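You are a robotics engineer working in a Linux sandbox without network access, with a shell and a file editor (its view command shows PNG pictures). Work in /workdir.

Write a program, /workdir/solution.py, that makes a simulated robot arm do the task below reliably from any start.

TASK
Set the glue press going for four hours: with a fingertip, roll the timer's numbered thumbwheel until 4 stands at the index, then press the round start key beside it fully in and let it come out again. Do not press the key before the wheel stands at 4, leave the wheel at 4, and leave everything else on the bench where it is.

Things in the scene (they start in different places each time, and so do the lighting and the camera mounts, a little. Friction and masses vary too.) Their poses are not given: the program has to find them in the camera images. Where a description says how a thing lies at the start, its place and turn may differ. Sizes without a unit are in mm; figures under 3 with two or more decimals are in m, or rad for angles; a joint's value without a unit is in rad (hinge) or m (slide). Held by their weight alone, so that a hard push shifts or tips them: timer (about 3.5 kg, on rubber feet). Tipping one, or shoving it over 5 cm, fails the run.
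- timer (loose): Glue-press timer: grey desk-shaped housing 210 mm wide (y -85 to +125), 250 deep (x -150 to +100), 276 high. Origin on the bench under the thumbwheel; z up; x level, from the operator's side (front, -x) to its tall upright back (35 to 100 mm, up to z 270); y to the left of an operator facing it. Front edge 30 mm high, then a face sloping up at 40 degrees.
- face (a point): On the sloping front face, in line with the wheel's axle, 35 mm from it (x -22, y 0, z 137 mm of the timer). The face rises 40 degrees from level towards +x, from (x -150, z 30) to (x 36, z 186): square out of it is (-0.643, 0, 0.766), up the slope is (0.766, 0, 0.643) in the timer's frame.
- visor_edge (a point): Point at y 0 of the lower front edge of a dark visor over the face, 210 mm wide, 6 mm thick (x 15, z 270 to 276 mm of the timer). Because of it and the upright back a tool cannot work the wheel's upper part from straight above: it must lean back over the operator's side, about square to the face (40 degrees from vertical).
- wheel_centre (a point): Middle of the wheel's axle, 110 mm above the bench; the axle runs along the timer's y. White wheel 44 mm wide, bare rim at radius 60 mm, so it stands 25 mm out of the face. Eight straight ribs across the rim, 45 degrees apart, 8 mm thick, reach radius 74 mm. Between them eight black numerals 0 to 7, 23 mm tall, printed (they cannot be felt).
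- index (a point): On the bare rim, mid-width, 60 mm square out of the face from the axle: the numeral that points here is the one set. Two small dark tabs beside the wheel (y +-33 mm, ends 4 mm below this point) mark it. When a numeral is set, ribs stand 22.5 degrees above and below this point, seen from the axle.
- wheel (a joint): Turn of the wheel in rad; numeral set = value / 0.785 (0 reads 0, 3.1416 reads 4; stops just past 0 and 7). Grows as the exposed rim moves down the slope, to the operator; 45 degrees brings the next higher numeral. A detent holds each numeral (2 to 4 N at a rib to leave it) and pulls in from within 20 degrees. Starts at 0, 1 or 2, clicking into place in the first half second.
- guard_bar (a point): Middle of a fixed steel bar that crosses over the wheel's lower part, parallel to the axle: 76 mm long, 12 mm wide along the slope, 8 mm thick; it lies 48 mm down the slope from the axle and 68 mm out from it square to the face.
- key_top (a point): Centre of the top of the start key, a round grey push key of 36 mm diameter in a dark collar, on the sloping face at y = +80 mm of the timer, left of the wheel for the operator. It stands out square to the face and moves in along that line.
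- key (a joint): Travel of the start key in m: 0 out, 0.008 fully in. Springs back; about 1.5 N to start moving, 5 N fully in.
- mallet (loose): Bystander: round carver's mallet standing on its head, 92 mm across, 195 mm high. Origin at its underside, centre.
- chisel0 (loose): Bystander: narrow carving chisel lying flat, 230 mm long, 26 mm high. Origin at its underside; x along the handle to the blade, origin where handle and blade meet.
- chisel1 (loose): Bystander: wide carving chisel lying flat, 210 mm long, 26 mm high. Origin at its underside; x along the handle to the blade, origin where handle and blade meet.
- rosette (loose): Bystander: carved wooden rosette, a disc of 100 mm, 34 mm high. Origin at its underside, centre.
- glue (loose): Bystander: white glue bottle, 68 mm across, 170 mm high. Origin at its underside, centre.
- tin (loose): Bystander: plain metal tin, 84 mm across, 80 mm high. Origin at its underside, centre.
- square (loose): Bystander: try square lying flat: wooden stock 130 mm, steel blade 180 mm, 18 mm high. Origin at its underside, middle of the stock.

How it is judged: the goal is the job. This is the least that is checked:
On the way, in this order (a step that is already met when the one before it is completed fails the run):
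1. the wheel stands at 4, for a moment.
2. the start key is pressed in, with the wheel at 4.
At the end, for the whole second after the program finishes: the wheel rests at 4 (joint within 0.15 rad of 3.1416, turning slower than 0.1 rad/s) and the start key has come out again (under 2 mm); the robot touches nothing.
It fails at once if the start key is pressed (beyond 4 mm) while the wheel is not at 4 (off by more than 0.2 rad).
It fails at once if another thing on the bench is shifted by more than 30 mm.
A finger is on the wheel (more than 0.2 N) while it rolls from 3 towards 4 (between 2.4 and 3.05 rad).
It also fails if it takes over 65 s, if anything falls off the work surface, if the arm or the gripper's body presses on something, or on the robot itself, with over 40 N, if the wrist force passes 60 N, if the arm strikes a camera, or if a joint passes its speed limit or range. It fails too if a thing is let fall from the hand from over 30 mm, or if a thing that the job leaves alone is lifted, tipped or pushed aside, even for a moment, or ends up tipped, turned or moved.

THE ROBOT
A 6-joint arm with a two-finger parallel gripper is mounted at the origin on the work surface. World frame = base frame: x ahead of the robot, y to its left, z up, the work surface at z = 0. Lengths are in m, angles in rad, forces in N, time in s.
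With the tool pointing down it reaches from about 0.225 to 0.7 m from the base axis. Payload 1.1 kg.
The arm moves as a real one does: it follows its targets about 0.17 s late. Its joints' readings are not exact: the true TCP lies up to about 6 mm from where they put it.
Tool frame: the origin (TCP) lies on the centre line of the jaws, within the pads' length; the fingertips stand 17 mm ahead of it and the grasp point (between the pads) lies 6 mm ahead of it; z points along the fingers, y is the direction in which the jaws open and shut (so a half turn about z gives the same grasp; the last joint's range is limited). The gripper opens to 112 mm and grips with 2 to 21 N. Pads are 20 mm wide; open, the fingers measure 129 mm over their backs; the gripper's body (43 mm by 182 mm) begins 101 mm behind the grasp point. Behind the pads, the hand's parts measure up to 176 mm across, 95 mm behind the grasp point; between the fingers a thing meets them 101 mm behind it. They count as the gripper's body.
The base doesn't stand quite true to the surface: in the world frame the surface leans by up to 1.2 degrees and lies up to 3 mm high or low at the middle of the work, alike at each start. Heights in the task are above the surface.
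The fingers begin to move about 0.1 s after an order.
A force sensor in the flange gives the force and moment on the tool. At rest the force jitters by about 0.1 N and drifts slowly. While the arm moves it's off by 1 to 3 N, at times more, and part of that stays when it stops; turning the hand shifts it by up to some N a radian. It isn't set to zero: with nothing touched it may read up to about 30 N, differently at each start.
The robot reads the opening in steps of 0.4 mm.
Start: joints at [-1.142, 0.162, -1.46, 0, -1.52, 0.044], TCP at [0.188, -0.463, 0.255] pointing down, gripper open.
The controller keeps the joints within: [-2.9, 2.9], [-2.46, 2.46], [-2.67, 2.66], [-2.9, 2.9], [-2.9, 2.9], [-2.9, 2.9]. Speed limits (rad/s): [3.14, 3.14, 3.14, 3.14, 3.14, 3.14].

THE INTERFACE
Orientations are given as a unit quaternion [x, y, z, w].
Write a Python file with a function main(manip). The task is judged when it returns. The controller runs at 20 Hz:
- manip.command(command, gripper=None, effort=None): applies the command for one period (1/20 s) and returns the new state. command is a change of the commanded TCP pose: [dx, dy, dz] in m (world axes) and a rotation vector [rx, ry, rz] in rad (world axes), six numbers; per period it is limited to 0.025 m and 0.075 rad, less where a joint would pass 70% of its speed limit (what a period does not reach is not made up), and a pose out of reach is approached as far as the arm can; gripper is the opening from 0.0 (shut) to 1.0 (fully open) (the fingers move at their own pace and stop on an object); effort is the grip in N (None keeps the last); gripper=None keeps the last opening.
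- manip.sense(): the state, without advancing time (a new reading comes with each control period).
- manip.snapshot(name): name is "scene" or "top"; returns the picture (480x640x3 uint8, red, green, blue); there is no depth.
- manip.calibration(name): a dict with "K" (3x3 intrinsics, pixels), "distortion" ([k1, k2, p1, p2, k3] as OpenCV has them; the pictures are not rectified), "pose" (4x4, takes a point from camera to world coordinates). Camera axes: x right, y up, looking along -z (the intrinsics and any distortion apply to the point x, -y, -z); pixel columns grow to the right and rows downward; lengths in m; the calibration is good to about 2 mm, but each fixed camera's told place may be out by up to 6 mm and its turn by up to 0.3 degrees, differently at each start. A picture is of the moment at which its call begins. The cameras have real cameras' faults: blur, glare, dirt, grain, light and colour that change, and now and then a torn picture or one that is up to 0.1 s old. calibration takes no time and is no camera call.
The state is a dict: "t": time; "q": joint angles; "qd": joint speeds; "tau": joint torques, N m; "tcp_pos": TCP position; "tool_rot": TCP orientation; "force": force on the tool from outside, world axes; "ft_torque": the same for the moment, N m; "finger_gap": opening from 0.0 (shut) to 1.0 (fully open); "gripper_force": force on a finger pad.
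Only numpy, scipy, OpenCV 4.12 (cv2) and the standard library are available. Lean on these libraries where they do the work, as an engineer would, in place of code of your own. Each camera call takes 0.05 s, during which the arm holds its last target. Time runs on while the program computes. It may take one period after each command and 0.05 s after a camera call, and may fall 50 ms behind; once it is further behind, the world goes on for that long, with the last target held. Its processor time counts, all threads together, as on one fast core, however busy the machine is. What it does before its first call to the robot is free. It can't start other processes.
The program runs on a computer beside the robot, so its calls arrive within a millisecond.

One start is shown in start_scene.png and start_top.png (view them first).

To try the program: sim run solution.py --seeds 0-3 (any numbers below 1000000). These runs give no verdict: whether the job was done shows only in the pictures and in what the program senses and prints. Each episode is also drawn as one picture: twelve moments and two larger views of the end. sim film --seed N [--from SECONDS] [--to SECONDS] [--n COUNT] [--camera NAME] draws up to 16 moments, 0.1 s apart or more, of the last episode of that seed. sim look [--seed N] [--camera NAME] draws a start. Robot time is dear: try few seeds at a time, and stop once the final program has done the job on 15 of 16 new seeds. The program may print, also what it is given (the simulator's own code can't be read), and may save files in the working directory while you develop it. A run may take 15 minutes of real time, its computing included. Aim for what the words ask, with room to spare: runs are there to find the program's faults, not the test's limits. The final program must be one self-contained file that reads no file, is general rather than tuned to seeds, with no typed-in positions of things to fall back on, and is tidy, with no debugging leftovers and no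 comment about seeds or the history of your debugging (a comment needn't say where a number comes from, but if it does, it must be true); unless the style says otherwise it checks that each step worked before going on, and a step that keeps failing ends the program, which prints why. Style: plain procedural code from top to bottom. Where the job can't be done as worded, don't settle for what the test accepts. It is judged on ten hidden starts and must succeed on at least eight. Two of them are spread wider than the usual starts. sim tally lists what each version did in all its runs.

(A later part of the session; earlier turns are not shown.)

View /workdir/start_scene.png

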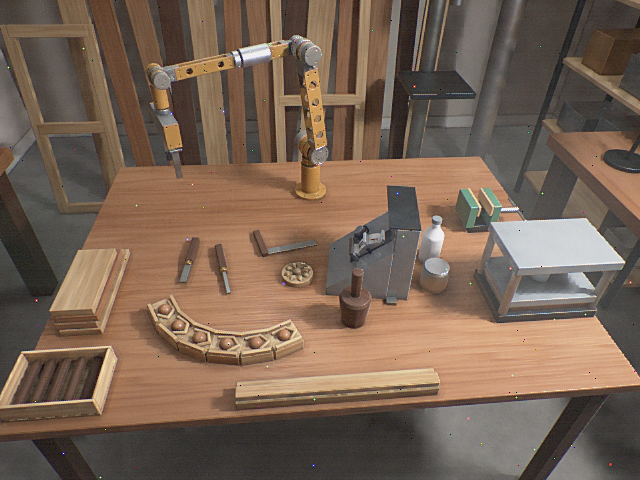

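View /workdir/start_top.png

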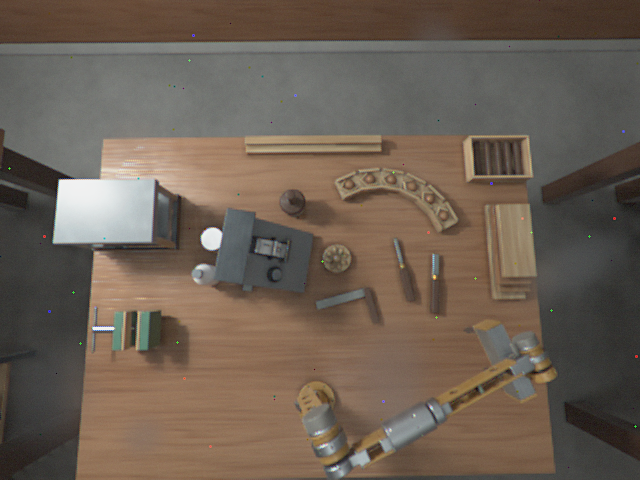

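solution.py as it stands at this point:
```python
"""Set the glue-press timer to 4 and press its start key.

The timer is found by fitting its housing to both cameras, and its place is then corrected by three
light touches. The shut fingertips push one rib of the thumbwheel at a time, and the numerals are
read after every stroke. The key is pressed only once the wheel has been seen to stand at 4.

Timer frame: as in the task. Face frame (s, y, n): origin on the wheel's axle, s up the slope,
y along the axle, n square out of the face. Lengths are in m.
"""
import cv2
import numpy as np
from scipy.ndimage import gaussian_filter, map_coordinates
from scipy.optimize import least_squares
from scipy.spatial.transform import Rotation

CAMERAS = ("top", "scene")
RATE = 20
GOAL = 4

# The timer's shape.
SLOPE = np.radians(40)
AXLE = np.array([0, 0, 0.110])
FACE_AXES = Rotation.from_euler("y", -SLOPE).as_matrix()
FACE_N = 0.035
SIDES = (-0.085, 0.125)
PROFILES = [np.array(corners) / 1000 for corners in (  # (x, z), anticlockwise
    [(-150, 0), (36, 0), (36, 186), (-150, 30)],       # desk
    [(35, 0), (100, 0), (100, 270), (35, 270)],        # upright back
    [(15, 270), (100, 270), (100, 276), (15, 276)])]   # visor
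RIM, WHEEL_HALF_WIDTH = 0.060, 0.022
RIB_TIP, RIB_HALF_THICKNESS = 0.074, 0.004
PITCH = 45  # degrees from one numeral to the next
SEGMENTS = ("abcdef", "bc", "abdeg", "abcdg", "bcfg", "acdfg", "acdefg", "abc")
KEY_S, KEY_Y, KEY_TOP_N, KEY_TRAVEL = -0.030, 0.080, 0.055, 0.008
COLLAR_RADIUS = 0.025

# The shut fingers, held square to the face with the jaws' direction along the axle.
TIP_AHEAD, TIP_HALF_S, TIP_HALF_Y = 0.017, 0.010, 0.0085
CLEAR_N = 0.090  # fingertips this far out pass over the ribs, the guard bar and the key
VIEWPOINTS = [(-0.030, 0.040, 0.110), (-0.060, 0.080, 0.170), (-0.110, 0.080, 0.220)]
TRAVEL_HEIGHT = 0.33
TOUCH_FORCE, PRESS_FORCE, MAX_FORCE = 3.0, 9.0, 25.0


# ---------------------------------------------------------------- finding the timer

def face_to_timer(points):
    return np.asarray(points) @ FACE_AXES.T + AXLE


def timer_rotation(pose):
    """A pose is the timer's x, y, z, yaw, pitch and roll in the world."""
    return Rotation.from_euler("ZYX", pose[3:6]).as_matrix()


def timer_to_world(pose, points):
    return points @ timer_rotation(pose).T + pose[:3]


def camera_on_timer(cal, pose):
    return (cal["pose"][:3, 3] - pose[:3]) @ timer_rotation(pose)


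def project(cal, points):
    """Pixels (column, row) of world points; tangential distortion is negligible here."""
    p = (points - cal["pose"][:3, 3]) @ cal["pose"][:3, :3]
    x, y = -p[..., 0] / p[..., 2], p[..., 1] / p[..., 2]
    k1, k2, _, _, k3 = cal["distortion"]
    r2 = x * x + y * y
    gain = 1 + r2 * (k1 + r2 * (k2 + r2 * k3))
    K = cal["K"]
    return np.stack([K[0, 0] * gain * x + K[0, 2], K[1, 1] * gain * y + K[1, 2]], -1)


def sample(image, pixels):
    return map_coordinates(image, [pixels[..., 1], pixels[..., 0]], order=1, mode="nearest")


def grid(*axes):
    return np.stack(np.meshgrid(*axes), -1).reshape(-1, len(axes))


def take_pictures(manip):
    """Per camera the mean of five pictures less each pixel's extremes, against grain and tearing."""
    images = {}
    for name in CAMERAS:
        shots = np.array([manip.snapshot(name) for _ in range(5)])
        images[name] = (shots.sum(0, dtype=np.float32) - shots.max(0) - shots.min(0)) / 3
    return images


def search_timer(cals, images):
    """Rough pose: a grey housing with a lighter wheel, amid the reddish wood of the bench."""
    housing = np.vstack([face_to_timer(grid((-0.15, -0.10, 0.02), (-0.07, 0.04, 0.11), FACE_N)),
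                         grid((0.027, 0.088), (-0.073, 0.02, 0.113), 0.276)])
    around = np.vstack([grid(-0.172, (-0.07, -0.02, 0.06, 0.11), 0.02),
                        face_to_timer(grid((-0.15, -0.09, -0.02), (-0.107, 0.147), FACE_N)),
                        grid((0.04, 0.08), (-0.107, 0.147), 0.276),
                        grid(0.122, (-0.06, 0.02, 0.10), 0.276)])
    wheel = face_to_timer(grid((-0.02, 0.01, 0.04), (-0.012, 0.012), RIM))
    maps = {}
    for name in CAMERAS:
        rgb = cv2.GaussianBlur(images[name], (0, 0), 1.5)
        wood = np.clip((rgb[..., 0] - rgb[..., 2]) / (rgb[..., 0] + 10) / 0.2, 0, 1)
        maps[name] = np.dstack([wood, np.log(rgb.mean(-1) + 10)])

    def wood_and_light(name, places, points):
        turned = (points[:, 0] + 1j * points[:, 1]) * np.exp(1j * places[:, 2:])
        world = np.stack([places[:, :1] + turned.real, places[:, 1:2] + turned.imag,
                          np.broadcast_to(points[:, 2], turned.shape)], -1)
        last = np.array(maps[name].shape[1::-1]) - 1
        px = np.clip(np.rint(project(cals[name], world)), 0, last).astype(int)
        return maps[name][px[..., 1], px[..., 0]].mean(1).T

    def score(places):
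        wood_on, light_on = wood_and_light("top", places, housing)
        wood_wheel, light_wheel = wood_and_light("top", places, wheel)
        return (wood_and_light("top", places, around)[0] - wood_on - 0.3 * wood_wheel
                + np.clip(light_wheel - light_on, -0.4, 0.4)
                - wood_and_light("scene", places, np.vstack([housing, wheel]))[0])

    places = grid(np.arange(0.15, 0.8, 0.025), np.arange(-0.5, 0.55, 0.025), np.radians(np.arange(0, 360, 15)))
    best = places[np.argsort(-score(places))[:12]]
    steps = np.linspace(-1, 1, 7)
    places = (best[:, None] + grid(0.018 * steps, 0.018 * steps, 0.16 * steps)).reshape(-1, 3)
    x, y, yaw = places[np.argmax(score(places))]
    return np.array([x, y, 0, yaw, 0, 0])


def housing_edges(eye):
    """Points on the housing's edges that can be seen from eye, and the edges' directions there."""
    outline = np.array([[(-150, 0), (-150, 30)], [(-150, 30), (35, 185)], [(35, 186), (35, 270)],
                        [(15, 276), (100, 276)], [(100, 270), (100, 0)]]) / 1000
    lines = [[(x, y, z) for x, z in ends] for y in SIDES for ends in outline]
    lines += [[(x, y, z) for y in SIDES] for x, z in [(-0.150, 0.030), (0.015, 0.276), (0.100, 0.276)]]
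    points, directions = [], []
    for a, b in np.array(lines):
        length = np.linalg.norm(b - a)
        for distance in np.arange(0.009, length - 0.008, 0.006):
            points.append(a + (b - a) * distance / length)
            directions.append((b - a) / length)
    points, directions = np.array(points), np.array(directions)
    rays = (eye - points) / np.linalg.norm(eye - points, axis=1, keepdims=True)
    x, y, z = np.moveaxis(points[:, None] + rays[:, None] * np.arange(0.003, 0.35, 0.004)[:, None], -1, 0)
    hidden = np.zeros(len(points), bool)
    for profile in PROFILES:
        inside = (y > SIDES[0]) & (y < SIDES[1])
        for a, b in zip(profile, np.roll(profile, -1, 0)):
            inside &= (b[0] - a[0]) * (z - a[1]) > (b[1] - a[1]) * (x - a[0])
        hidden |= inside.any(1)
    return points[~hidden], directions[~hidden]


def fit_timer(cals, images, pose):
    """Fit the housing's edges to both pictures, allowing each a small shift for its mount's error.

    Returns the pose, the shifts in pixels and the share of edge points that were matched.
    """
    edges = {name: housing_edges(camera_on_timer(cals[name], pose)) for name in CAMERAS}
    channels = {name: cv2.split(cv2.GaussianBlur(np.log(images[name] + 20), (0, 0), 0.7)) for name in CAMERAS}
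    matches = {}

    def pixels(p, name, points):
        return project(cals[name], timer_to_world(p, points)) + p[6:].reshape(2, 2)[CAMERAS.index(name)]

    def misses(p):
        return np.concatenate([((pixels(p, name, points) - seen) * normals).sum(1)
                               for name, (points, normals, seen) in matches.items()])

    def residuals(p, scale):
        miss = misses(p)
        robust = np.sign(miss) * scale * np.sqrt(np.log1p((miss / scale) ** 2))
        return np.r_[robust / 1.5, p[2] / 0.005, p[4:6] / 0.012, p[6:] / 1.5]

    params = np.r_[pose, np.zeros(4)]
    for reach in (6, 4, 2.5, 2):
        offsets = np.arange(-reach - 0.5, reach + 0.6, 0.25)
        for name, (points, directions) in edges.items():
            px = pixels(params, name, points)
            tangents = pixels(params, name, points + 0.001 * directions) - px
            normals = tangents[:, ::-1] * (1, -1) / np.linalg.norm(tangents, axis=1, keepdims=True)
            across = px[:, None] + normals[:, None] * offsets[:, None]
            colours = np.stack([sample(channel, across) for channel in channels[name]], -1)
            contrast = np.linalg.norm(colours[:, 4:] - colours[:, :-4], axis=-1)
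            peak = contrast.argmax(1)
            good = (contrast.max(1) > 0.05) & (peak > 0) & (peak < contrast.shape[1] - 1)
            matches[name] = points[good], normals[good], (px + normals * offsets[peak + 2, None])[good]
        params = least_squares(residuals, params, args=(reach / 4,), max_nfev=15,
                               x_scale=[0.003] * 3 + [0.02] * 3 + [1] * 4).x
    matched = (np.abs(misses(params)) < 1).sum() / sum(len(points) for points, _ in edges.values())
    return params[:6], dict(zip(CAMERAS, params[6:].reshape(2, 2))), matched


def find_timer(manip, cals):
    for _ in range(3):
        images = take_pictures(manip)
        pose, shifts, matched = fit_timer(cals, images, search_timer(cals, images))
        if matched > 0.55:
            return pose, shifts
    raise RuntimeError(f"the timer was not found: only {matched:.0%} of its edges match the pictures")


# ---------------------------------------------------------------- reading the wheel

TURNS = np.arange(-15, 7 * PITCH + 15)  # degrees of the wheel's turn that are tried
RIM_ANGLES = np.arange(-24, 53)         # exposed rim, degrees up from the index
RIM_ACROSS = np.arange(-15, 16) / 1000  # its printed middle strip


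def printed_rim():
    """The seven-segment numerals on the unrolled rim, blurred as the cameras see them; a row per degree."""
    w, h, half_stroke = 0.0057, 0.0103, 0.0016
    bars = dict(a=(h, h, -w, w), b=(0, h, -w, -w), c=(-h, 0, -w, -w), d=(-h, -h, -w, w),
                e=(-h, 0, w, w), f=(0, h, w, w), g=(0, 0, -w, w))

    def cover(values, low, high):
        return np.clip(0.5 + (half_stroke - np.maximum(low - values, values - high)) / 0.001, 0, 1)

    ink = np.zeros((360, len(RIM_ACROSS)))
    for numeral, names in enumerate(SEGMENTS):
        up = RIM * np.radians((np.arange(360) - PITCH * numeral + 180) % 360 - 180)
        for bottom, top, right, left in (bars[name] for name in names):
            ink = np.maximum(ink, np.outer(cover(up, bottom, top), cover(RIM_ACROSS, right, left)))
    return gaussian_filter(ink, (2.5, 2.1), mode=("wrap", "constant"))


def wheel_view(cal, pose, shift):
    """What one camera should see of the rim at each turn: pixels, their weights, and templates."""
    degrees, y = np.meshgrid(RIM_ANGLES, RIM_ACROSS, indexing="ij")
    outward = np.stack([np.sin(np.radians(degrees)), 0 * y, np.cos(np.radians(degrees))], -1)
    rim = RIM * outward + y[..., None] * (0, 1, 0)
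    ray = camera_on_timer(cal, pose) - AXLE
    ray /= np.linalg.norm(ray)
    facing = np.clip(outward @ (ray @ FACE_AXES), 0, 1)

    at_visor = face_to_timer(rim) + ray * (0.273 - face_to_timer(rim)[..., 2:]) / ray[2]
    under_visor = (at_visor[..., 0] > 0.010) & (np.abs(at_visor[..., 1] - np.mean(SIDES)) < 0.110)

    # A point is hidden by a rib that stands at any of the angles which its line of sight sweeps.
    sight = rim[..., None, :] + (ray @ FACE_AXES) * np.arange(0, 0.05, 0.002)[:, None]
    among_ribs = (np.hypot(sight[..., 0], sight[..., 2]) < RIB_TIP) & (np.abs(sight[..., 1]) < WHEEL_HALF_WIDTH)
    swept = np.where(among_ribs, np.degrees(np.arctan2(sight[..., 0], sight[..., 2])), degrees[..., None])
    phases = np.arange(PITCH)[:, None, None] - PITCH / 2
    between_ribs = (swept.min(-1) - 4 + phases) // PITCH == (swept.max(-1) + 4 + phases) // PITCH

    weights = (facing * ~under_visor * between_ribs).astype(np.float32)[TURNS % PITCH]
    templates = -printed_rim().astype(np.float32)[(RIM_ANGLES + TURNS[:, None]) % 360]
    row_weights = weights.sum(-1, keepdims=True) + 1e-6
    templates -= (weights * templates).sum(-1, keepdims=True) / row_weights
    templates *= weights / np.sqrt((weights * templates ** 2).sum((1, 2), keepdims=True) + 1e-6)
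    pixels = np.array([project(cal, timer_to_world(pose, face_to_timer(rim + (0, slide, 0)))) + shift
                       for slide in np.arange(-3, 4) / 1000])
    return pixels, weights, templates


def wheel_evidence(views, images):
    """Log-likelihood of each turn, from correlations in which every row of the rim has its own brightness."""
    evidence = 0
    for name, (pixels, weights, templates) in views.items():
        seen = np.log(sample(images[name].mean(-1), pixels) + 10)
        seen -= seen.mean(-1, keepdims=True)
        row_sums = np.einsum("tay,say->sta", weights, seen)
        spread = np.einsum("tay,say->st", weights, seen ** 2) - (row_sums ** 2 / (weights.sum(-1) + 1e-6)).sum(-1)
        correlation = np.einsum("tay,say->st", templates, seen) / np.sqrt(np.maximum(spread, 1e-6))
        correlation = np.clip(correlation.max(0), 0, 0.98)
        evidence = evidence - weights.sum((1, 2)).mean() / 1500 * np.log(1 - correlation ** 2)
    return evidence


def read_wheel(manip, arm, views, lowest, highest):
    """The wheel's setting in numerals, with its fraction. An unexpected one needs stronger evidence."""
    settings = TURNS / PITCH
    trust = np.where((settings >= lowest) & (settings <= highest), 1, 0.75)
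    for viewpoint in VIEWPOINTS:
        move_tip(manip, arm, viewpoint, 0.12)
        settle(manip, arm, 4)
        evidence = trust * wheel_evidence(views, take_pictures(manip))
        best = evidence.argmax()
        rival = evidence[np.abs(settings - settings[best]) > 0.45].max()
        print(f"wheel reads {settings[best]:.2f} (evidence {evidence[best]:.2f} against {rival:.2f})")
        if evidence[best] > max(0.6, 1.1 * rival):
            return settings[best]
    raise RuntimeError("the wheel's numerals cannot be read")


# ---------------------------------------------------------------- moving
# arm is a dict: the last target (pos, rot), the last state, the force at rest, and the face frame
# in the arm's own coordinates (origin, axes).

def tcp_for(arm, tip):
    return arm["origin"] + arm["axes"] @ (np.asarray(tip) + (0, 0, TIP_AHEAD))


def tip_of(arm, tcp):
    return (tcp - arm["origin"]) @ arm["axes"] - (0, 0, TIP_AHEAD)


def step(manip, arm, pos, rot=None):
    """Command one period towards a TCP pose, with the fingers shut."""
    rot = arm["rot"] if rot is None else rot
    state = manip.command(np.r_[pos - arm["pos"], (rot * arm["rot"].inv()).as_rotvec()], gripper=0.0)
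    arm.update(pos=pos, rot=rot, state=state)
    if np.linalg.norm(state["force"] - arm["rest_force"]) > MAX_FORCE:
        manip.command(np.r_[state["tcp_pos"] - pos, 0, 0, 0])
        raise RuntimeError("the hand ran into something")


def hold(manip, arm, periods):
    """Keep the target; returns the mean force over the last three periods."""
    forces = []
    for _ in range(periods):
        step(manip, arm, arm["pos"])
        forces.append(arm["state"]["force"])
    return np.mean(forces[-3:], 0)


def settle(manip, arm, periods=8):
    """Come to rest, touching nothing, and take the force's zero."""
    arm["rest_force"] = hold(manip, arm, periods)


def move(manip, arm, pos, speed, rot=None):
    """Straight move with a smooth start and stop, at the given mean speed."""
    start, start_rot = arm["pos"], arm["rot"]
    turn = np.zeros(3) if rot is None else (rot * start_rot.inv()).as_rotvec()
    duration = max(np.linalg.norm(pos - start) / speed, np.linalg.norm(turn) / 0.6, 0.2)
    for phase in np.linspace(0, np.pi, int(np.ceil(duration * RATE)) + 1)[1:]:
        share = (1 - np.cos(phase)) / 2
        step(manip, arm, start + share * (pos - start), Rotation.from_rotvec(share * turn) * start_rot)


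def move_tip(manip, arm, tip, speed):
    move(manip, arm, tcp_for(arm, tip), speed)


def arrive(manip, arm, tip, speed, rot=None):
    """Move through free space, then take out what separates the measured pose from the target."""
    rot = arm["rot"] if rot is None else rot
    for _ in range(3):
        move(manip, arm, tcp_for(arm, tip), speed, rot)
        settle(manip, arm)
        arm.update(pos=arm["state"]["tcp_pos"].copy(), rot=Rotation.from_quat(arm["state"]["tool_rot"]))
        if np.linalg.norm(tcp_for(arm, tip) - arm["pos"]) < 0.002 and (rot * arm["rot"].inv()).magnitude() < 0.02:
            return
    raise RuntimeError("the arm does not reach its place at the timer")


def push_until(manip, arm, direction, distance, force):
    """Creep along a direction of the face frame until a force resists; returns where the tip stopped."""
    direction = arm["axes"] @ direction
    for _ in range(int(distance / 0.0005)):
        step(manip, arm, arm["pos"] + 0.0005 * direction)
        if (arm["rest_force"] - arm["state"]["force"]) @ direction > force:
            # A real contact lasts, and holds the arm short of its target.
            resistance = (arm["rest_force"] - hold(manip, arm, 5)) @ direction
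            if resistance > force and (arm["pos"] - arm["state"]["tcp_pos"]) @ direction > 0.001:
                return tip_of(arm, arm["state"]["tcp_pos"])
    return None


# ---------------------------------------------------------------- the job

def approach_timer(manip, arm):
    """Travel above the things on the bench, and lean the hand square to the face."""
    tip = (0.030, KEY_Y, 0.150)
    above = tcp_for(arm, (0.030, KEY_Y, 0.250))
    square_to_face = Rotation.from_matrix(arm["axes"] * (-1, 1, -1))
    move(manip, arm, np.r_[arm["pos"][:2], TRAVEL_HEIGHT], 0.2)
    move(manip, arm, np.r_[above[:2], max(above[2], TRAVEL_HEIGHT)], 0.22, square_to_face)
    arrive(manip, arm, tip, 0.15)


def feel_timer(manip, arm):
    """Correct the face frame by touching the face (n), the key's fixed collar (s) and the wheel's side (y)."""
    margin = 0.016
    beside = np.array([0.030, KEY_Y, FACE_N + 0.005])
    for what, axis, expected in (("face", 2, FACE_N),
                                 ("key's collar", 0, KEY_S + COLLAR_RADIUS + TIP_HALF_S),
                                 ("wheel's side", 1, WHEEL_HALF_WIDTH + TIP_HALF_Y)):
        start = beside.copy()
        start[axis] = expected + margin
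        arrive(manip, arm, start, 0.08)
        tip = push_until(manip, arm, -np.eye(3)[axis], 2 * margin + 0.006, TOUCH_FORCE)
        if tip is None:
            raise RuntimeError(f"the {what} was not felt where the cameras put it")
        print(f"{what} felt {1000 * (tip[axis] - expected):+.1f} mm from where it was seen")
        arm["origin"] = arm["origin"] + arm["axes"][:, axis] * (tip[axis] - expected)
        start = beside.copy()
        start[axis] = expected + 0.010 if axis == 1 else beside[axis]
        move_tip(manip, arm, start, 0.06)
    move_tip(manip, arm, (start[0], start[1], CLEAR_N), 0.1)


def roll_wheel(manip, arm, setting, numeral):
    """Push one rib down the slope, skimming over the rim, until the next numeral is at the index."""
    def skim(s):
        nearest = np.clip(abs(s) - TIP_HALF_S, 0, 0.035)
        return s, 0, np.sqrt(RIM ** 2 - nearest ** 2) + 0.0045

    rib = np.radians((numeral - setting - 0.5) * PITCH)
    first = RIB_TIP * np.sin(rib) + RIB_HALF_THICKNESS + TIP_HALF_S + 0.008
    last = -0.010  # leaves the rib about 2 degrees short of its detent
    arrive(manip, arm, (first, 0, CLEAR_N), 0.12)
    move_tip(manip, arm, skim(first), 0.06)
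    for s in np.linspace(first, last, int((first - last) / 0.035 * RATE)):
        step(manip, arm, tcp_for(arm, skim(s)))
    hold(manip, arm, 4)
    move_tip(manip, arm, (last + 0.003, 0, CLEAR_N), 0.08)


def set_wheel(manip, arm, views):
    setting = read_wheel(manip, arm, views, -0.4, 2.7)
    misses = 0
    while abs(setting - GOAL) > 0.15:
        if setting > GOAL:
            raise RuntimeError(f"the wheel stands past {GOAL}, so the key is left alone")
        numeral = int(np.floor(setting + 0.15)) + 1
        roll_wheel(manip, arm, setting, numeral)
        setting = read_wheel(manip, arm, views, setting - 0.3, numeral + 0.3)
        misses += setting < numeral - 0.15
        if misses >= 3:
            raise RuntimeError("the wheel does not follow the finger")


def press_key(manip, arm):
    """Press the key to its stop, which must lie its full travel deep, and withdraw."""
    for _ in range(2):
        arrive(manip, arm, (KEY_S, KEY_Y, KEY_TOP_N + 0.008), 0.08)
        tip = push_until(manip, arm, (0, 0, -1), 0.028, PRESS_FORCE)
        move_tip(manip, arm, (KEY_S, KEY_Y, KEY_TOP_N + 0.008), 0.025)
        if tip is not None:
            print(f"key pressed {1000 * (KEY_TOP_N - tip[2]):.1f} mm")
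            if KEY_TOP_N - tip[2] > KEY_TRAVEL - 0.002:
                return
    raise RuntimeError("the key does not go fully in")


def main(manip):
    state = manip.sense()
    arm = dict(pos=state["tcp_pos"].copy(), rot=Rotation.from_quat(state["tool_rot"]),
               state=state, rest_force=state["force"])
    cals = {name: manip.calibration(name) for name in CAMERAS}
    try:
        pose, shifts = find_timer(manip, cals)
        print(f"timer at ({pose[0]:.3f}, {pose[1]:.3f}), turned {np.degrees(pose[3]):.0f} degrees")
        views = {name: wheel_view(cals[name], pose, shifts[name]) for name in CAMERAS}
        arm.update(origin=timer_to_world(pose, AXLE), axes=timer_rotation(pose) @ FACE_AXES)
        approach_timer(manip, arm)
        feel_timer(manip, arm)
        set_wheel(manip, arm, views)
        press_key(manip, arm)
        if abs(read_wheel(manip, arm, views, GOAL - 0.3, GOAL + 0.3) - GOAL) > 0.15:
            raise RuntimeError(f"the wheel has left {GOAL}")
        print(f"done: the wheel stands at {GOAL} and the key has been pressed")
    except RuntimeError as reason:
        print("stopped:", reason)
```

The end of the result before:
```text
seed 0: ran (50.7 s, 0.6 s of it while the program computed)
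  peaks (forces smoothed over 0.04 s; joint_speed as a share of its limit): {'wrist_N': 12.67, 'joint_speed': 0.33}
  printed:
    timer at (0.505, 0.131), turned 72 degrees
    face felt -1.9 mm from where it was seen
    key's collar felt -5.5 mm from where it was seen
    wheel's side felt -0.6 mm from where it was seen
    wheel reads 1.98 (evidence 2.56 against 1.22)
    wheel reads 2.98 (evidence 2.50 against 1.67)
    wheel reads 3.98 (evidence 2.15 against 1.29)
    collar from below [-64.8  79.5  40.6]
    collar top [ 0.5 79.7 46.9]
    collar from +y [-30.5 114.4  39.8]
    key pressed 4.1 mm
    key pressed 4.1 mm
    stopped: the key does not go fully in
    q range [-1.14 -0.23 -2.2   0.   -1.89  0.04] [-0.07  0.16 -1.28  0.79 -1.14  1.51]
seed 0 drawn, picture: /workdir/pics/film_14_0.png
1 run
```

```bash
cd /workdir; cat > pl2.py <<'E'
import pickle,glob,sys,numpy as np
np.set_printoptions(suppress=True)
L,IM,A=pickle.load(open(sorted(glob.glob('data/r_*'))[-1],'rb'))
last=None
for n,c,m,f,s in L:
    top=[x for x in n if x in('approach_timer','feel_timer','read_wheel','roll_wheel','press_key')][:1]
    if top!=last: print('--',top,s['t']);last=top
    if float(sys.argv[1])<s['t']<float(sys.argv[2]): print('%.2f'%s['t'],n[0],(c*1000).round(1),(m*1000).round(1),f.round(1))
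E
python3 pl2.py 41 46
```

```text
-- ['approach_timer'] 1.0583
-- ['feel_timer'] 5.5083
-- ['read_wheel'] 17.7083
-- ['roll_wheel'] 19.05
-- ['read_wheel'] 23.2
-- ['roll_wheel'] 24.35
-- ['read_wheel'] 28.5
-- ['press_key'] 29.65
41.05 push_until [-30.  118.7  39.8] [-30.8 120.5  39.7] [-0.3  0.1 -0.2]
41.10 push_until [-30.  118.2  39.8] [-30.7 119.9  39.7] [-0.1  0.2 -0.1]
41.15 push_until [-30.  117.7  39.8] [-30.7 119.3  39.8] [ 0.1  0.  -0.2]
41.20 push_until [-30.  117.2  39.8] [-30.6 118.7  39.8] [-0.2 -0.  -0.8]
41.25 push_until [-30.  116.7  39.8] [-30.6 118.2  39.9] [-0.4 -0.1 -0.7]
41.30 push_until [-30.  116.2  39.8] [-30.6 117.6  39.9] [-0.3 -0.3 -0.4]
41.35 push_until [-30.  115.7  39.8] [-30.6 117.1  39.9] [-0.4 -0.5 -1.2]
41.40 push_until [-30.  115.2  39.8] [-30.5 116.6  39.9] [-0.3 -0.1 -0. ]
41.45 push_until [-30.  114.7  39.8] [-30.5 116.1  39.9] [ 0.2 -0.4 -0.3]
41.50 push_until [-30.  114.2  39.8] [-30.5 115.6  39.9] [-0.1  0.8 -1. ]
41.55 push_until [-30.  113.7  39.8] [-30.5 115.   39.9] [ 0.4  0.9 -0.8]
41.60 push_until [-30.  113.2  39.8] [-30.5 114.7  39.9] [ 0.2  0.9 -0.2]
41.65 push_until [-30.  112.7  39.8] [-30.5 114.7  39.9] [-0.3  1.5  0. ]
41.70 push_until [-30.  112.2  39.8] [-30.5 114.7  39.9] [0.2 1.4 0. ]
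41.75 push_until [-30.  111.7  39.8] [-30.5 114.7  39.9] [-0.1  1.6 -0.2]
41.80 push_until [-30.  111.2  39.8] [-30.5 114.6  39.9] [-0.3  2.2  1.8]
41.85 push_until [-30.  110.7  39.8] [-30.5 114.6  39.9] [-0.6  4.4  3. ]
41.90 hold [-30.  110.7  39.8] [-30.5 114.5  39.8] [-0.4  5.2  5.2]
41.95 hold [-30.  110.7  39.8] [-30.5 114.5  39.8] [-0.5  6.4  6.7]
42.00 hold [-30.  110.7  39.8] [-30.5 114.5  39.8] [-0.   6.8  7.3]
42.05 hold [-30.  110.7  39.8] [-30.5 114.4  39.8] [-0.5  7.4  6.6]
42.10 hold [-30.  110.7  39.8] [-30.5 114.4  39.8] [-0.6  7.3  6.9]
42.15 move [-30.  112.1  39.8] [-30.5 114.4  39.8] [-0.4  7.6  7. ]
42.20 move [-30.  115.6  39.9] [-30.5 114.4  39.8] [-0.6  7.7  6.6]
42.25 move [-30.  120.1  39.9] [-30.5 114.5  39.9] [-1.6  6.1  4.5]
42.30 move [-30.  123.6  40. ] [-30.5 114.6  39.9] [-1.8  2.7  1. ]
42.35 move [-30. 125.  40.] [-30.5 114.8  40.2] [-0.5  0.8 -0.7]
42.40 move [-30.  125.   41.2] [-30.5 115.3  40.7] [-0.5 -0.4 -0.5]
42.45 move [-30.  125.   44.8] [-30.3 117.2  41.3] [-0.4  0.1 -0. ]
42.50 move [-30.  125.   50.3] [-30.  119.4  42. ] [-0.8  0.   0.1]
42.55 move [-30.  125.   57.3] [-29.7 121.4  43.7] [ 0.2  0.6 -0.1]
42.60 move [-30. 125.  65.] [-30.  122.6  46.9] [-0.4 -0.9 -0.5]
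42.65 move [-30.  125.   72.7] [-30.8 124.7  51. ] [-0.7 -0.5 -0.5]
42.70 move [-30.  125.   79.7] [-31.2 125.5  56.5] [-0.  -0.6 -0.7]
42.75 move [-30.  125.   85.2] [-31.2 125.5  63.1] [-0.2  0.1 -0.2]
42.80 move [-30.  125.   88.8] [-31.1 125.4  69.7] [ 0.6  0.5 -0.4]
42.85 move [-30. 125.  90.] [-31.2 125.1  75.9] [ 0.  -0.1 -0.6]
42.90 move [-30.  124.4  89.7] [-31.7 124.6  81.3] [ 0.1  0.3 -1.3]
42.95 move [-30.  122.8  88.7] [-32.2 123.9  85.2] [-0.  -0.4 -0.2]
43.00 move [-30.  120.1  87.1] [-31.7 123.9  87. ] [0.3 0.4 0. ]
43.05 move [-30.  116.5  84.9] [-31.4 122.9  88. ] [0.  0.2 0.1]
43.10 move [-30.  112.3  82.4] [-30.9 121.4  88. ] [-0.4  0.2  0.5]
43.15 move [-30.  107.5  79.5] [-31.  118.9  87. ] [-0.3 -0.3 -0.3]
43.20 move [-30.  102.5  76.5] [-31.1 115.6  85.4] [ 0.1  0.7 -0.8]
43.25 move [-30.   97.5  73.5] [-31.1 111.6  83.2] [ 0.1  0.2 -0.4]
43.30 move [-30.   92.7  70.6] [-31.  107.2  80.6] [ 0.1 -0.4  1.2]
43.35 move [-30.   88.5  68.1] [-31.  102.6  77.9] [ 0.8  0.9 -1.1]
43.40 move [-30.   84.9  65.9] [-31.   98.1  75. ] [-0.4 -0.9  0.4]
43.45 move [-30.   82.2  64.3] [-31.   93.7  72.4] [-0.6 -0.2 -0.6]
43.50 move [-30.   80.6  63.3] [-30.9  89.8  69.9] [ 0.6 -0.3 -0.7]
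43.55 move [-30.  80.  63.] [-30.9  86.4  67.8] [-0.7  0.6 -0.8]
43.60 hold [-30.  80.  63.] [-30.8  83.9  66.1] [-0.5 -0.  -0.3]
43.65 hold [-30.  80.  63.] [-30.8  82.2  64.9] [ 0.1  0.3 -0.2]
43.70 hold [-30.  80.  63.] [-30.7  81.2  64.2] [ 0.1  0.3 -0.3]
43.75 hold [-30.  80.  63.] [-30.6  80.6  63.8] [ 0.2  1.4 -0. ]
43.80 hold [-30.  80.  63.] [-30.6  80.2  63.5] [ 0.   0.4 -0.2]
43.85 hold [-30.  80.  63.] [-30.5  80.   63.4] [-0.3  0.3 -0.4]
43.90 hold [-30.  80.  63.] [-30.5  79.9  63.3] [-0.4  0.3 -0.3]
43.95 hold [-30.  80.  63.] [-30.5  79.9  63.3] [-0.5 -0.1 -0.3]
44.00 push_until [-30.5  79.9  62.8] [-30.5  79.8  63.2] [-0.2 -0.4  0.3]
44.05 push_until [-30.5  79.9  62.3] [-30.4  79.8  63.1] [-0.5 -0.4  0.6]
44.10 push_until [-30.5  79.9  61.8] [-30.4  79.7  63. ] [-0.4 -0.4  0.4]
44.15 push_until [-30.5  79.9  61.3] [-30.3  79.6  62.7] [-0.4 -0.4 -0.4]
44.20 push_until [-30.5  79.9  60.8] [-30.2  79.4  62.4] [ 0.2 -0.1 -0.1]
44.25 push_until [-30.5  79.9  60.3] [-30.1  79.3  62.1] [-0.1 -0.5  0.4]
44.30 push_until [-30.5  79.9  59.8] [-30.   79.1  61.7] [-0.2  0.4 -0.1]
44.35 push_until [-30.5  79.9  59.3] [-29.9  78.9  61.3] [-0.6  0.9 -0.1]
44.40 push_until [-30.5  79.9  58.8] [-29.8  78.7  60.9] [-0.2  0.4  0.2]
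44.45 push_until [-30.5  79.9  58.3] [-29.7  78.5  60.6] [-0.2  0.5 -0.4]
44.50 push_until [-30.5  79.9  57.8] [-29.6  78.4  60.2] [ 0.1 -0.2 -0. ]
44.55 push_until [-30.5  79.9  57.3] [-29.6  78.3  59.7] [ 0.2 -0.1  0.1]
44.60 push_until [-30.5  79.9  56.8] [-29.7  78.5  59.1] [ 0.4 -0.1  1.6]
44.65 push_until [-30.5  79.9  56.3] [-29.7  78.5  58.8] [0.2 0.1 2.6]
44.70 push_until [-30.5  79.9  55.8] [-29.7  78.5  58.3] [0.9 0.8 1.9]
44.75 push_until [-30.5  79.9  55.3] [-29.7  78.5  57.8] [0.3 1.  1.8]
44.80 push_until [-30.5  79.9  54.8] [-29.7  78.5  57.3] [0.7 0.1 2.8]
44.85 push_until [-30.5  79.9  54.3] [-29.7  78.5  56.8] [ 1.4 -0.2  2.7]
44.90 push_until [-30.5  79.9  53.8] [-29.7  78.5  56.2] [ 1.5 -0.5  3.1]
44.95 push_until [-30.5  79.9  53.3] [-29.7  78.5  55.7] [ 1.1 -1.1  2.3]
45.00 push_until [-30.5  79.9  52.8] [-29.7  78.5  55.2] [ 1.4 -1.1  3.4]
45.05 push_until [-30.5  79.9  52.3] [-29.8  78.5  54.7] [ 0.9 -1.3  3.9]
45.10 push_until [-30.5  79.9  51.8] [-29.8  78.5  54.2] [ 1.  -0.9  3.7]
45.15 push_until [-30.5  79.9  51.3] [-29.8  78.5  53.6] [ 0.9 -0.9  4.1]
45.20 push_until [-30.5  79.9  50.8] [-29.8  78.5  53.1] [ 1.3 -1.3  4.3]
45.25 push_until [-30.5  79.9  50.3] [-29.8  78.5  52.6] [ 1.6 -1.1  4.1]
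45.30 push_until [-30.5  79.9  49.8] [-29.8  78.5  52.1] [ 1.7 -0.7  4.4]
45.35 push_until [-30.5  79.9  49.3] [-29.8  78.5  51.6] [ 2.  -0.8  5.1]
45.40 push_until [-30.5  79.9  48.8] [-29.8  78.5  51.1] [ 2.4 -1.   5.9]
45.45 push_until [-30.5  79.9  48.3] [-29.8  78.5  51. ] [ 1.9 -0.5  8.7]
45.50 push_until [-30.5  79.9  47.8] [-29.8  78.5  50.9] [ 1.7  0.6 10.8]
45.55 hold [-30.5  79.9  47.8] [-29.8  78.5  50.9] [ 1.7  0.5 11.8]
45.60 hold [-30.5  79.9  47.8] [-29.7  78.5  50.9] [ 2.1  0.3 12.4]
45.65 hold [-30.5  79.9  47.8] [-29.7  78.5  50.9] [ 1.6  0.6 12.6]
45.70 hold [-30.5  79.9  47.8] [-29.7  78.5  50.9] [ 1.6  0.5 13.4]
45.75 hold [-30.5  79.9  47.8] [-29.7  78.5  50.9] [ 1.6  0.6 13.1]
45.80 move [-30.5  79.9  48. ] [-29.7  78.5  50.9] [ 1.4  0.8 13.5]
45.85 move [-30.4  79.9  48.6] [-29.7  78.5  50.9] [ 1.8  0.4 13.5]
45.90 move [-30.4  79.9  49.7] [-29.7  78.5  50.9] [ 1.8  0.4 13. ]
45.95 move [-30.4  79.9  51. ] [-29.7  78.5  50.9] [ 1.6  0.6 13.3]
```

```bash
cd /workdir; python3 - <<'E'
s=open('solution.py').read()
s=s.replace("-0.030, 0.080, 0.055, 0.008","-0.030, 0.080, 0.059, 0.008").replace("3.0, 9.0, 25.0","3.0, 8.0, 25.0")
a=s.index("        start = beside.copy()\n        start[axis] = expected + 0.010"); b=s.index("    move_tip(manip, arm, (start[0]")
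s=s[:a]+"        move_tip(manip, arm, start, 0.06)\n"+s[b:]
s=s.replace("""    beside = np.array([0.030, KEY_Y, FACE_N + 0.005])
""","").replace("start = beside.copy()","start = np.array([0.030, KEY_Y, FACE_N + 0.005])")
a=s.index("def press_key"); b=s.index("def main")
s=s[:a]+'''def press_key(manip, arm):
    """Press the key to its stop, which must lie its full travel deep, and feel it follow the finger out."""
    over_key = (KEY_S, KEY_Y, KEY_TOP_N + 0.010)
    arrive(manip, arm, over_key, 0.08)
    tip = push_until(manip, arm, (0, 0, -1), 0.028, PRESS_FORCE)
    move_tip(manip, arm, (KEY_S, KEY_Y, KEY_TOP_N - 0.003), 0.02)
    force_on_key = hold(manip, arm, 8)
    move_tip(manip, arm, over_key, 0.03)
    settle(manip, arm)
    if tip is None or KEY_TOP_N - tip[2] < KEY_TRAVEL - 0.002:
        raise RuntimeError("the key was not felt to go fully in")
    spring = (force_on_key - arm["rest_force"]) @ arm["axes"][:, 2]
    print(f"key pressed {1000 * (KEY_TOP_N - tip[2]):.1f} mm; on the way out it pushed with {spring:.1f} N")
    if spring < 0.5:
        raise RuntimeError("the key was not felt to come out again")


'''+s[b:]
open('solution.py','w').write(s)
E
cat solution.py wrap.py > run1.py; sim run run1.py --seeds 1-4
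```

```text
seed 1: ran (42.03 s, 0.47 s of it while the program computed)
  peaks (forces smoothed over 0.04 s; joint_speed as a share of its limit): {'wrist_N': 9.64, 'joint_speed': 0.22}
  printed:
    timer at (0.438, 0.265), turned 127 degrees
    face felt +4.0 mm from where it was seen
    key's collar felt -6.4 mm from where it was seen
    wheel's side felt +3.1 mm from where it was seen
    wheel reads 0.98 (evidence 3.09 against 1.10)
    wheel reads 1.98 (evidence 3.53 against 1.36)
    wheel reads 2.98 (evidence 3.32 against 1.84)
    wheel reads 3.98 (evidence 3.64 against 1.58)
    key pressed 8.1 mm; on the way out it pushed with 3.1 N
    wheel reads 3.98 (evidence 3.62 against 1.51)
    done: the wheel stands at 4 and the key has been pressed
    q range [-1.14  0.06 -1.68 -0.   -2.05  0.04] [ 0.21  0.48 -1.15  0.62 -1.52  1.08]
seed 2: ran (42.05 s, 0.5 s of it while the program computed)
  peaks (forces smoothed over 0.04 s; joint_speed as a share of its limit): {'wrist_N': 12.02, 'joint_speed': 0.3}
  printed:
    timer at (0.562, 0.157), turned 80 degrees
    face felt +2.2 mm from where it was seen
    key's collar felt -5.1 mm from where it was seen
    wheel's side felt +1.9 mm from where it was seen
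    wheel reads 0.98 (evidence 2.73 against 0.92)
    wheel reads 1.98 (evidence 2.81 against 1.18)
    wheel reads 2.98 (evidence 2.72 against 1.32)
    wheel reads 3.98 (evidence 2.72 against 1.23)
    key pressed 8.0 mm; on the way out it pushed with 3.3 N
    wheel reads 3.98 (evidence 2.79 against 1.19)
    done: the wheel stands at 4 and the key has been pressed
    q range [-1.14  0.02 -1.87  0.   -1.89  0.04] [-0.04  0.3  -1.28  0.77 -1.2   1.48]
seed 3: ran (46.82 s, 0.52 s of it while the program computed)
  peaks (forces smoothed over 0.04 s; joint_speed as a share of its limit): {'wrist_N': 10.44, 'joint_speed': 0.28}
  printed:
    timer at (0.584, 0.021), turned 90 degrees
    face felt -0.6 mm from where it was seen
    key's collar felt +0.7 mm from where it was seen
    wheel's side felt +1.5 mm from where it was seen
    wheel reads -0.02 (evidence 2.46 against 1.50)
    wheel reads 0.98 (evidence 2.81 against 0.92)
    wheel reads 1.98 (evidence 2.91 against 1.08)
    wheel reads 2.98 (evidence 2.71 against 1.69)
    wheel reads 3.98 (evidence 2.82 against 1.32)
    key pressed 8.3 mm; on the way out it pushed with 3.9 N
    wheel reads 3.98 (evidence 2.85 against 1.23)
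    done: the wheel stands at 4 and the key has been pressed
    q range [-1.14  0.16 -1.57  0.   -2.    0.04] [-0.27  0.56 -1.07  0.67 -1.51  1.23]
seed 4: ran (41.95 s, 0.5 s of it while the program computed)
  peaks (forces smoothed over 0.04 s; joint_speed as a share of its limit): {'wrist_N': 14.51, 'joint_speed': 0.38}
  printed:
    timer at (0.581, 0.054), turned 57 degrees
    face felt -1.9 mm from where it was seen
    key's collar felt +0.6 mm from where it was seen
    wheel's side felt -4.6 mm from where it was seen
    wheel reads 0.98 (evidence 2.23 against 0.77)
    wheel reads 1.98 (evidence 2.59 against 0.96)
    wheel reads 2.98 (evidence 2.17 against 1.50)
    wheel reads 3.98 (evidence 2.28 against 1.26)
    key pressed 8.2 mm; on the way out it pushed with 3.0 N
    wheel reads 3.98 (evidence 2.21 against 1.12)
    done: the wheel stands at 4 and the key has been pressed
    q range [-1.14 -0.16 -1.99  0.   -1.84  0.04] [-0.15  0.2  -1.28  0.8  -1.01  1.65]
seed 1 drawn, picture: /workdir/pics/film_18_1.png
seed 2 drawn, picture: /workdir/pics/film_18_2.png
seed 3 drawn, picture: /workdir/pics/film_18_3.png
seed 4 drawn, picture: /workdir/pics/film_18_4.png
4 run
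```

View /workdir/pics/film_18_1.png

```bash
cd /workdir; cat > an.py <<'E'
import pickle,glob,sys,numpy as np,cv2
import solution as S
np.set_printoptions(suppress=True)
rows=[]
for fn in sorted(glob.glob('data/r_*'))[-int(sys.argv[1]):]:
    L,IM,A=pickle.load(open(fn,'rb'))
    pk={}
    for n,c,m,f,s in L:
        top=[x for x in n if x in('approach_timer','feel_timer','read_wheel','roll_wheel','press_key')][:1]
        k=top[0]+('/'+n[0] if top[0]=='roll_wheel' else '') if top else '?'
        pk[k]=max(pk.get(k,0),np.linalg.norm(f))
    cl=min(m[2]-np.sqrt(max(.06**2-max(abs(m[0])-.01,0)**2,0)) for n,c,m,f,s in L if 'roll_wheel' in n)
    cals={n:A['v'][i][0] for i,n in enumerate(S.CAMERAS)}; pose=A['v'][0][1]
    im={n:v.astype(np.float32) for n,v in IM[-1].items()}
    p2,_,mt=S.fit_timer(cals,im,pose)
    print({k:round(float(v),1) for k,v in pk.items()},'rim gap %.1f'%(cl*1000),'timer moved',np.round(1000*(p2-pose)[:2],1),round(np.degrees(p2[3]-pose[3]),2),round(mt,2))
    t=[]
    for i,n in enumerate(S.CAMERAS):
        c=(S.project(cals[n],S.timer_to_world(pose,S.face_to_timer((0,.02,.05))))).astype(int)
        t.append(cv2.resize(im[n][c[1]-30:c[1]+30,c[0]-30:c[0]+30,::-1].astype(np.uint8),None,fx=4,fy=4,interpolation=cv2.INTER_CUBIC))
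    rows.append(np.vstack(t))
while len(rows)>8 and len(rows)%8: rows.append(rows[0]*0)
cv2.imwrite('z.png',np.vstack([np.hstack(rows[i:i+8]) for i in range(0,len(rows),8)]))
E
python3 an.py 4
```

View /workdir/z.png

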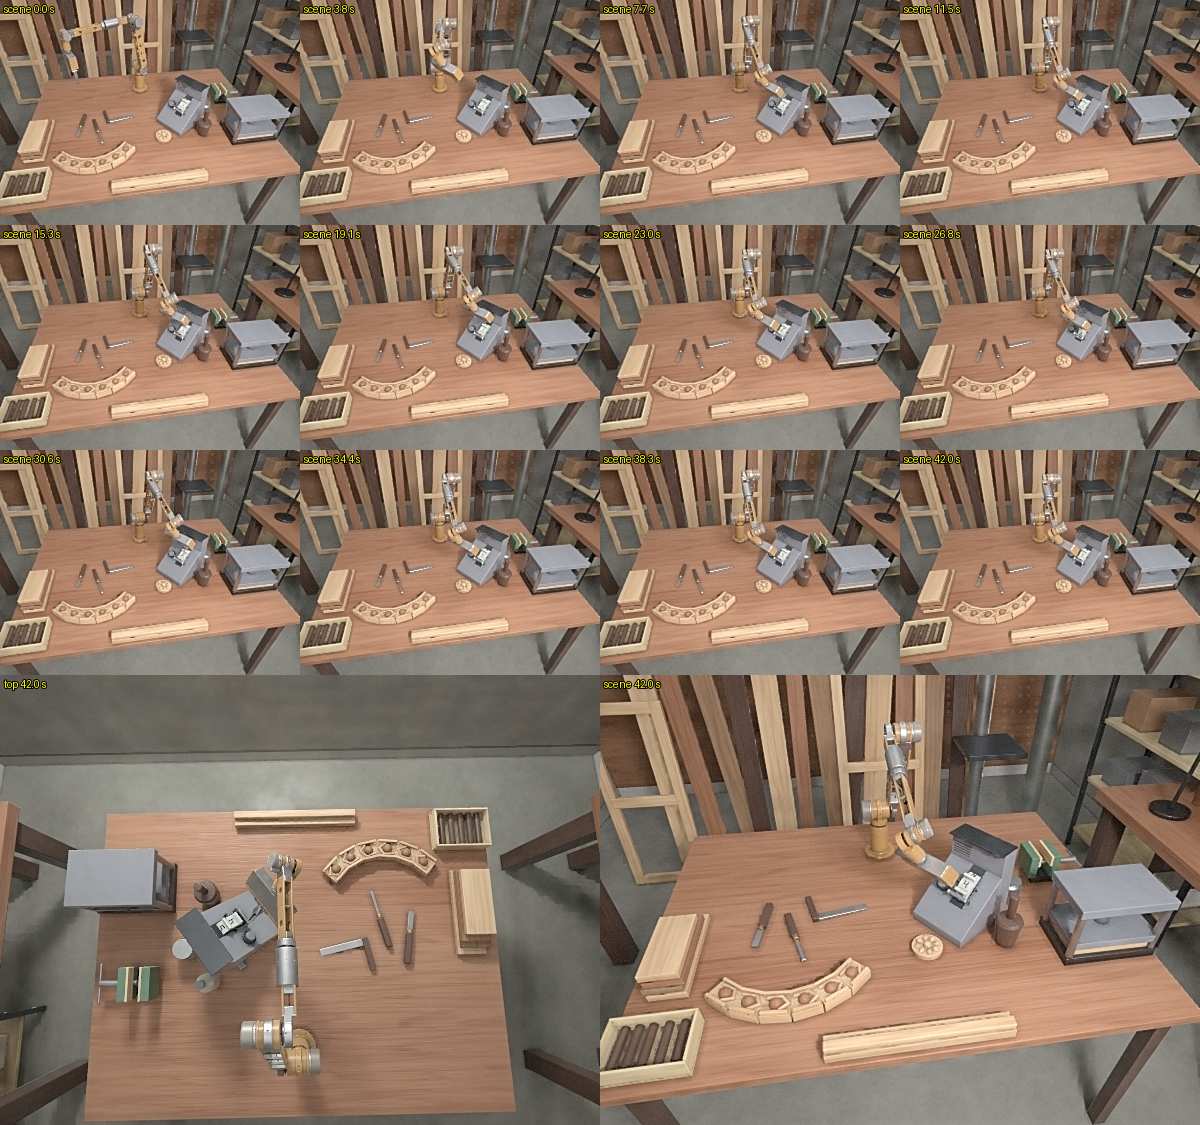

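```text
{'approach_timer': 4.7, 'feel_timer': 10.3, 'read_wheel': 4.0, 'roll_wheel/move': 2.4, 'roll_wheel/hold': 2.1, 'roll_wheel/roll_wheel': 4.3, 'press_key': 13.6} rim gap 3.4 timer moved [-0.3  0. ] 0.03 0.83
{'approach_timer': 2.9, 'feel_timer': 10.0, 'read_wheel': 3.1, 'roll_wheel/move': 2.4, 'roll_wheel/hold': 1.4, 'roll_wheel/roll_wheel': 5.1, 'press_key': 13.4} rim gap 4.2 timer moved [0.5 0.5] 0.0 0.88
{'approach_timer': 6.7, 'feel_timer': 7.9, 'read_wheel': 2.9, 'roll_wheel/move': 2.4, 'roll_wheel/hold': 2.0, 'roll_wheel/roll_wheel': 5.2, 'press_key': 9.7} rim gap 3.7 timer moved [-0.3  0. ] 0.02 0.81
{'approach_timer': 3.1, 'feel_timer': 8.0, 'read_wheel': 2.5, 'roll_wheel/move': 2.5, 'roll_wheel/hold': 2.4, 'roll_wheel/roll_wheel': 5.0, 'press_key': 9.7} rim gap 1.7 timer moved [0.4 0. ] 0.01 0.88
```

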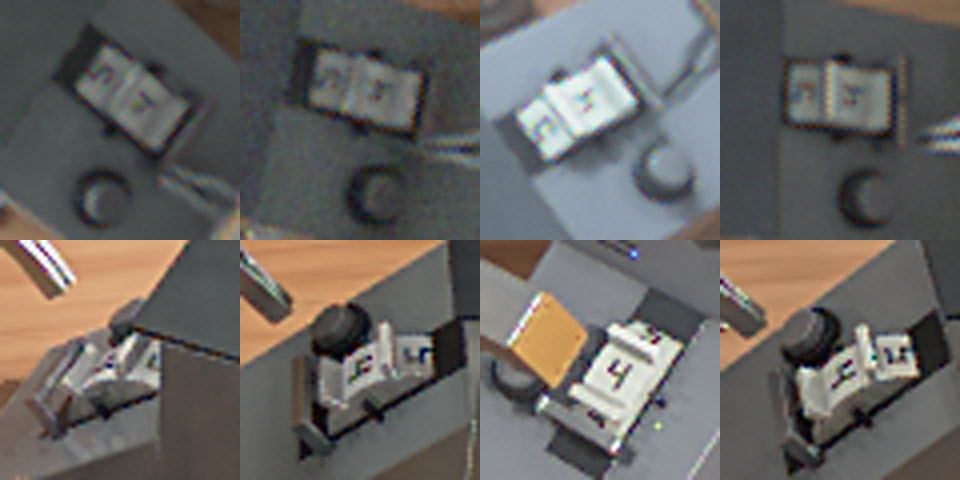

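```bash
cd /workdir; cat > st.py <<'E'
import pickle,numpy as np,cv2,solution as S
rng=np.random.default_rng(1)
truth=[2,1,0,1,0,1,2,.6,2,2,1,0]
bad=0;mts=[];wr=[];rd=[]
Y,X=np.mgrid[:480,:640]
for (f,p,sh),tr in zip(pickle.load(open('fits.pkl','rb')),truth):
    cal,ims,s=pickle.load(open(f,'rb'))
    base={n:np.median(ims[n][:5],0).astype(np.float32) for n in ims}
    for k in range(6):
        im={}
        for n in base:
            c=S.project(cal[n],p[:3])+rng.normal(0,60,2)
            g=rng.uniform(0,.5)*np.exp(-((X-c[0])**2+(Y-c[1])**2)/2/rng.uniform(50,150)**2)[...,None]
            x=cv2.GaussianBlur(base[n],(0,0),rng.uniform(.3,.9))*rng.uniform(.6,1.2)*(1+rng.uniform(-.1,.1)*np.array([1,0,-1]))
            im[n]=np.clip(x*(1-g)+255*g+rng.normal(0,2,x.shape),0,255).astype(np.float32)
        p0=S.search_timer(cal,im);q,s2,mt=S.fit_timer(cal,im,p0)
        e=np.linalg.norm(q[:2]-p[:2])*1000;mts.append(mt)
        v={n:S.wheel_view(cal[n],q,s2[n]) for n in cal};st=S.TURNS/45
        ev=S.wheel_evidence(v,im)*np.where((st>=-.4)&(st<=2.7),1,.75);b=ev.argmax();rv=ev[abs(st-st[b])>.45].max();rd.append((ev[b],ev[b]/rv))
        if e>4 or mt<.6 or abs(st[b]-tr)>.12 or ev[b]<max(.6,1.1*rv): print(f,k,'err',round(e,1),round(mt,2),st[b],tr,ev[b],rv)
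    for d in ([.03,0,0,0,0,0],[0,.04,0,0,0,0],[0,0,0,.4,0,0],[0,0,0,3.14,0,0]):
        q,_,mt=S.fit_timer(cal,base,p+d)
        if np.linalg.norm(q[:2]-p[:2])>.008 or abs(q[3]-p[3])>.05: wr.append(mt)
print('match',np.percentile(mts,[0,10,50]),'wrong fits max',np.sort(wr)[-5:],'read',np.percentile(rd,[0,10,50],axis=0))
E
OMP_NUM_THREADS=1 python3 st.py
```

```text
data/g_1799215982840.pkl 2 err 381.2 0.19 4.4 2 0.019357290118932724 0.019321080297231674
data/g_1799215982951.pkl 0 err 298.0 0.21 2.6222222222222222 1 0.05414775386452675 0.05407577008008957
data/g_1799216048440.pkl 2 err 288.9 0.26 1.4 2 0.016445253044366837 0.010364032350480556
data/g_1799216059682.pkl 0 err 1.2 0.38 -0.044444444444444446 0 2.075662136077881 1.5818150639533997
data/g_1799216059682.pkl 3 err 1.1 0.51 -0.044444444444444446 0 2.324880599975586 1.3711554408073425
data/g_1799216059682.pkl 5 err 1.1 0.57 -0.044444444444444446 0 1.9444524049758911 1.4759338796138763
match [0.19272727 0.63777077 0.77168651] wrong fits max [0.47070312 0.51704545 0.54562738 0.61142857 0.70175439] read [[0.01644525 1.00133117]
 [1.87306323 1.33537474]
 [2.46898508 2.18869393]]
```

```bash
cd /workdir; python3 - <<'E'
s=open('solution.py').read()
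s=s.replace('''        wood = np.clip((rgb[..., 0] - rgb[..., 2]) / (rgb[..., 0] + 10) / 0.2, 0, 1)
''','''        redness = (rgb[..., 0] - rgb[..., 2]) / (rgb[..., 0] + 10)
        # Judged against the neighbourhood, since glare and the light's colour shift it.
        window = np.ones((61, 61), np.uint8)
        low, high = (cv2.blur(extreme(redness, window), (31, 31)) for extreme in (cv2.erode, cv2.dilate))
        wood = np.clip(((redness - low) / np.maximum(high - low, 0.08) - 0.2) / 0.4, 0, 1)
''')
s=s.replace('"""Rough pose: a grey','"""A few rough poses, best first: a grey')
a=s.index("    best = places[np.argsort");b=s.index("def housing_edges")
s=s[:a]+'''    scores = score(places)
    steps = np.linspace(-1, 1, 9)
    poses = []
    for _ in range(5):
        best = places[scores.argmax()]
        nearby = best + grid(0.028 * steps, 0.028 * steps, 0.26 * steps)
        x, y, yaw = nearby[score(nearby).argmax()]
        poses.append(np.array([x, y, 0, yaw, 0, 0]))
        alike = (np.linalg.norm(places[:, :2] - best[:2], axis=1) < 0.04) & (np.cos(places[:, 2] - best[2]) > 0.9)
        scores[alike] = -np.inf
    return poses


'''+s[b:]
s=s.replace("contrast.max(1) > 0.05","contrast.max(1) > 0.025")
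s=s.replace('''        pose, shifts, matched = fit_timer(cals, images, search_timer(cals, images))
        if matched > 0.55:''','''        fits = [fit_timer(cals, images, rough) for rough in search_timer(cals, images)]
        pose, shifts, matched = max(fits, key=lambda fit: fit[2])
        if matched > 0.45:''')
open('solution.py','w').write(s)
t=open('st.py').read()
t=t.replace("p0=S.search_timer(cal,im);q,s2,mt=S.fit_timer(cal,im,p0)","fs=[S.fit_timer(cal,im,p0) for p0 in S.search_timer(cal,im)];q,s2,mt=max(fs,key=lambda f:f[2]);wr+=[x[2]/mt for x in fs if np.linalg.norm(x[0][:2]-p[:2])>.01]")
a=t.index("    for d in (");b=t.index("print('match");t=t[:a]+t[b:]
open('st.py','w').write(t.replace('range(6)','range(10)'))
E
time OMP_NUM_THREADS=1 python3 st.py
```

```text
match [0.67870722 0.77699511 0.82397771] wrong fits max [0.51385343 0.5145058  0.51751196 0.53106383 0.55983099] read [[1.69259763 1.28826561]
 [1.99678595 1.43154957]
 [2.49375403 2.22945962]]

real	2m43.830s
user	2m22.232s
sys	0m21.353s
```

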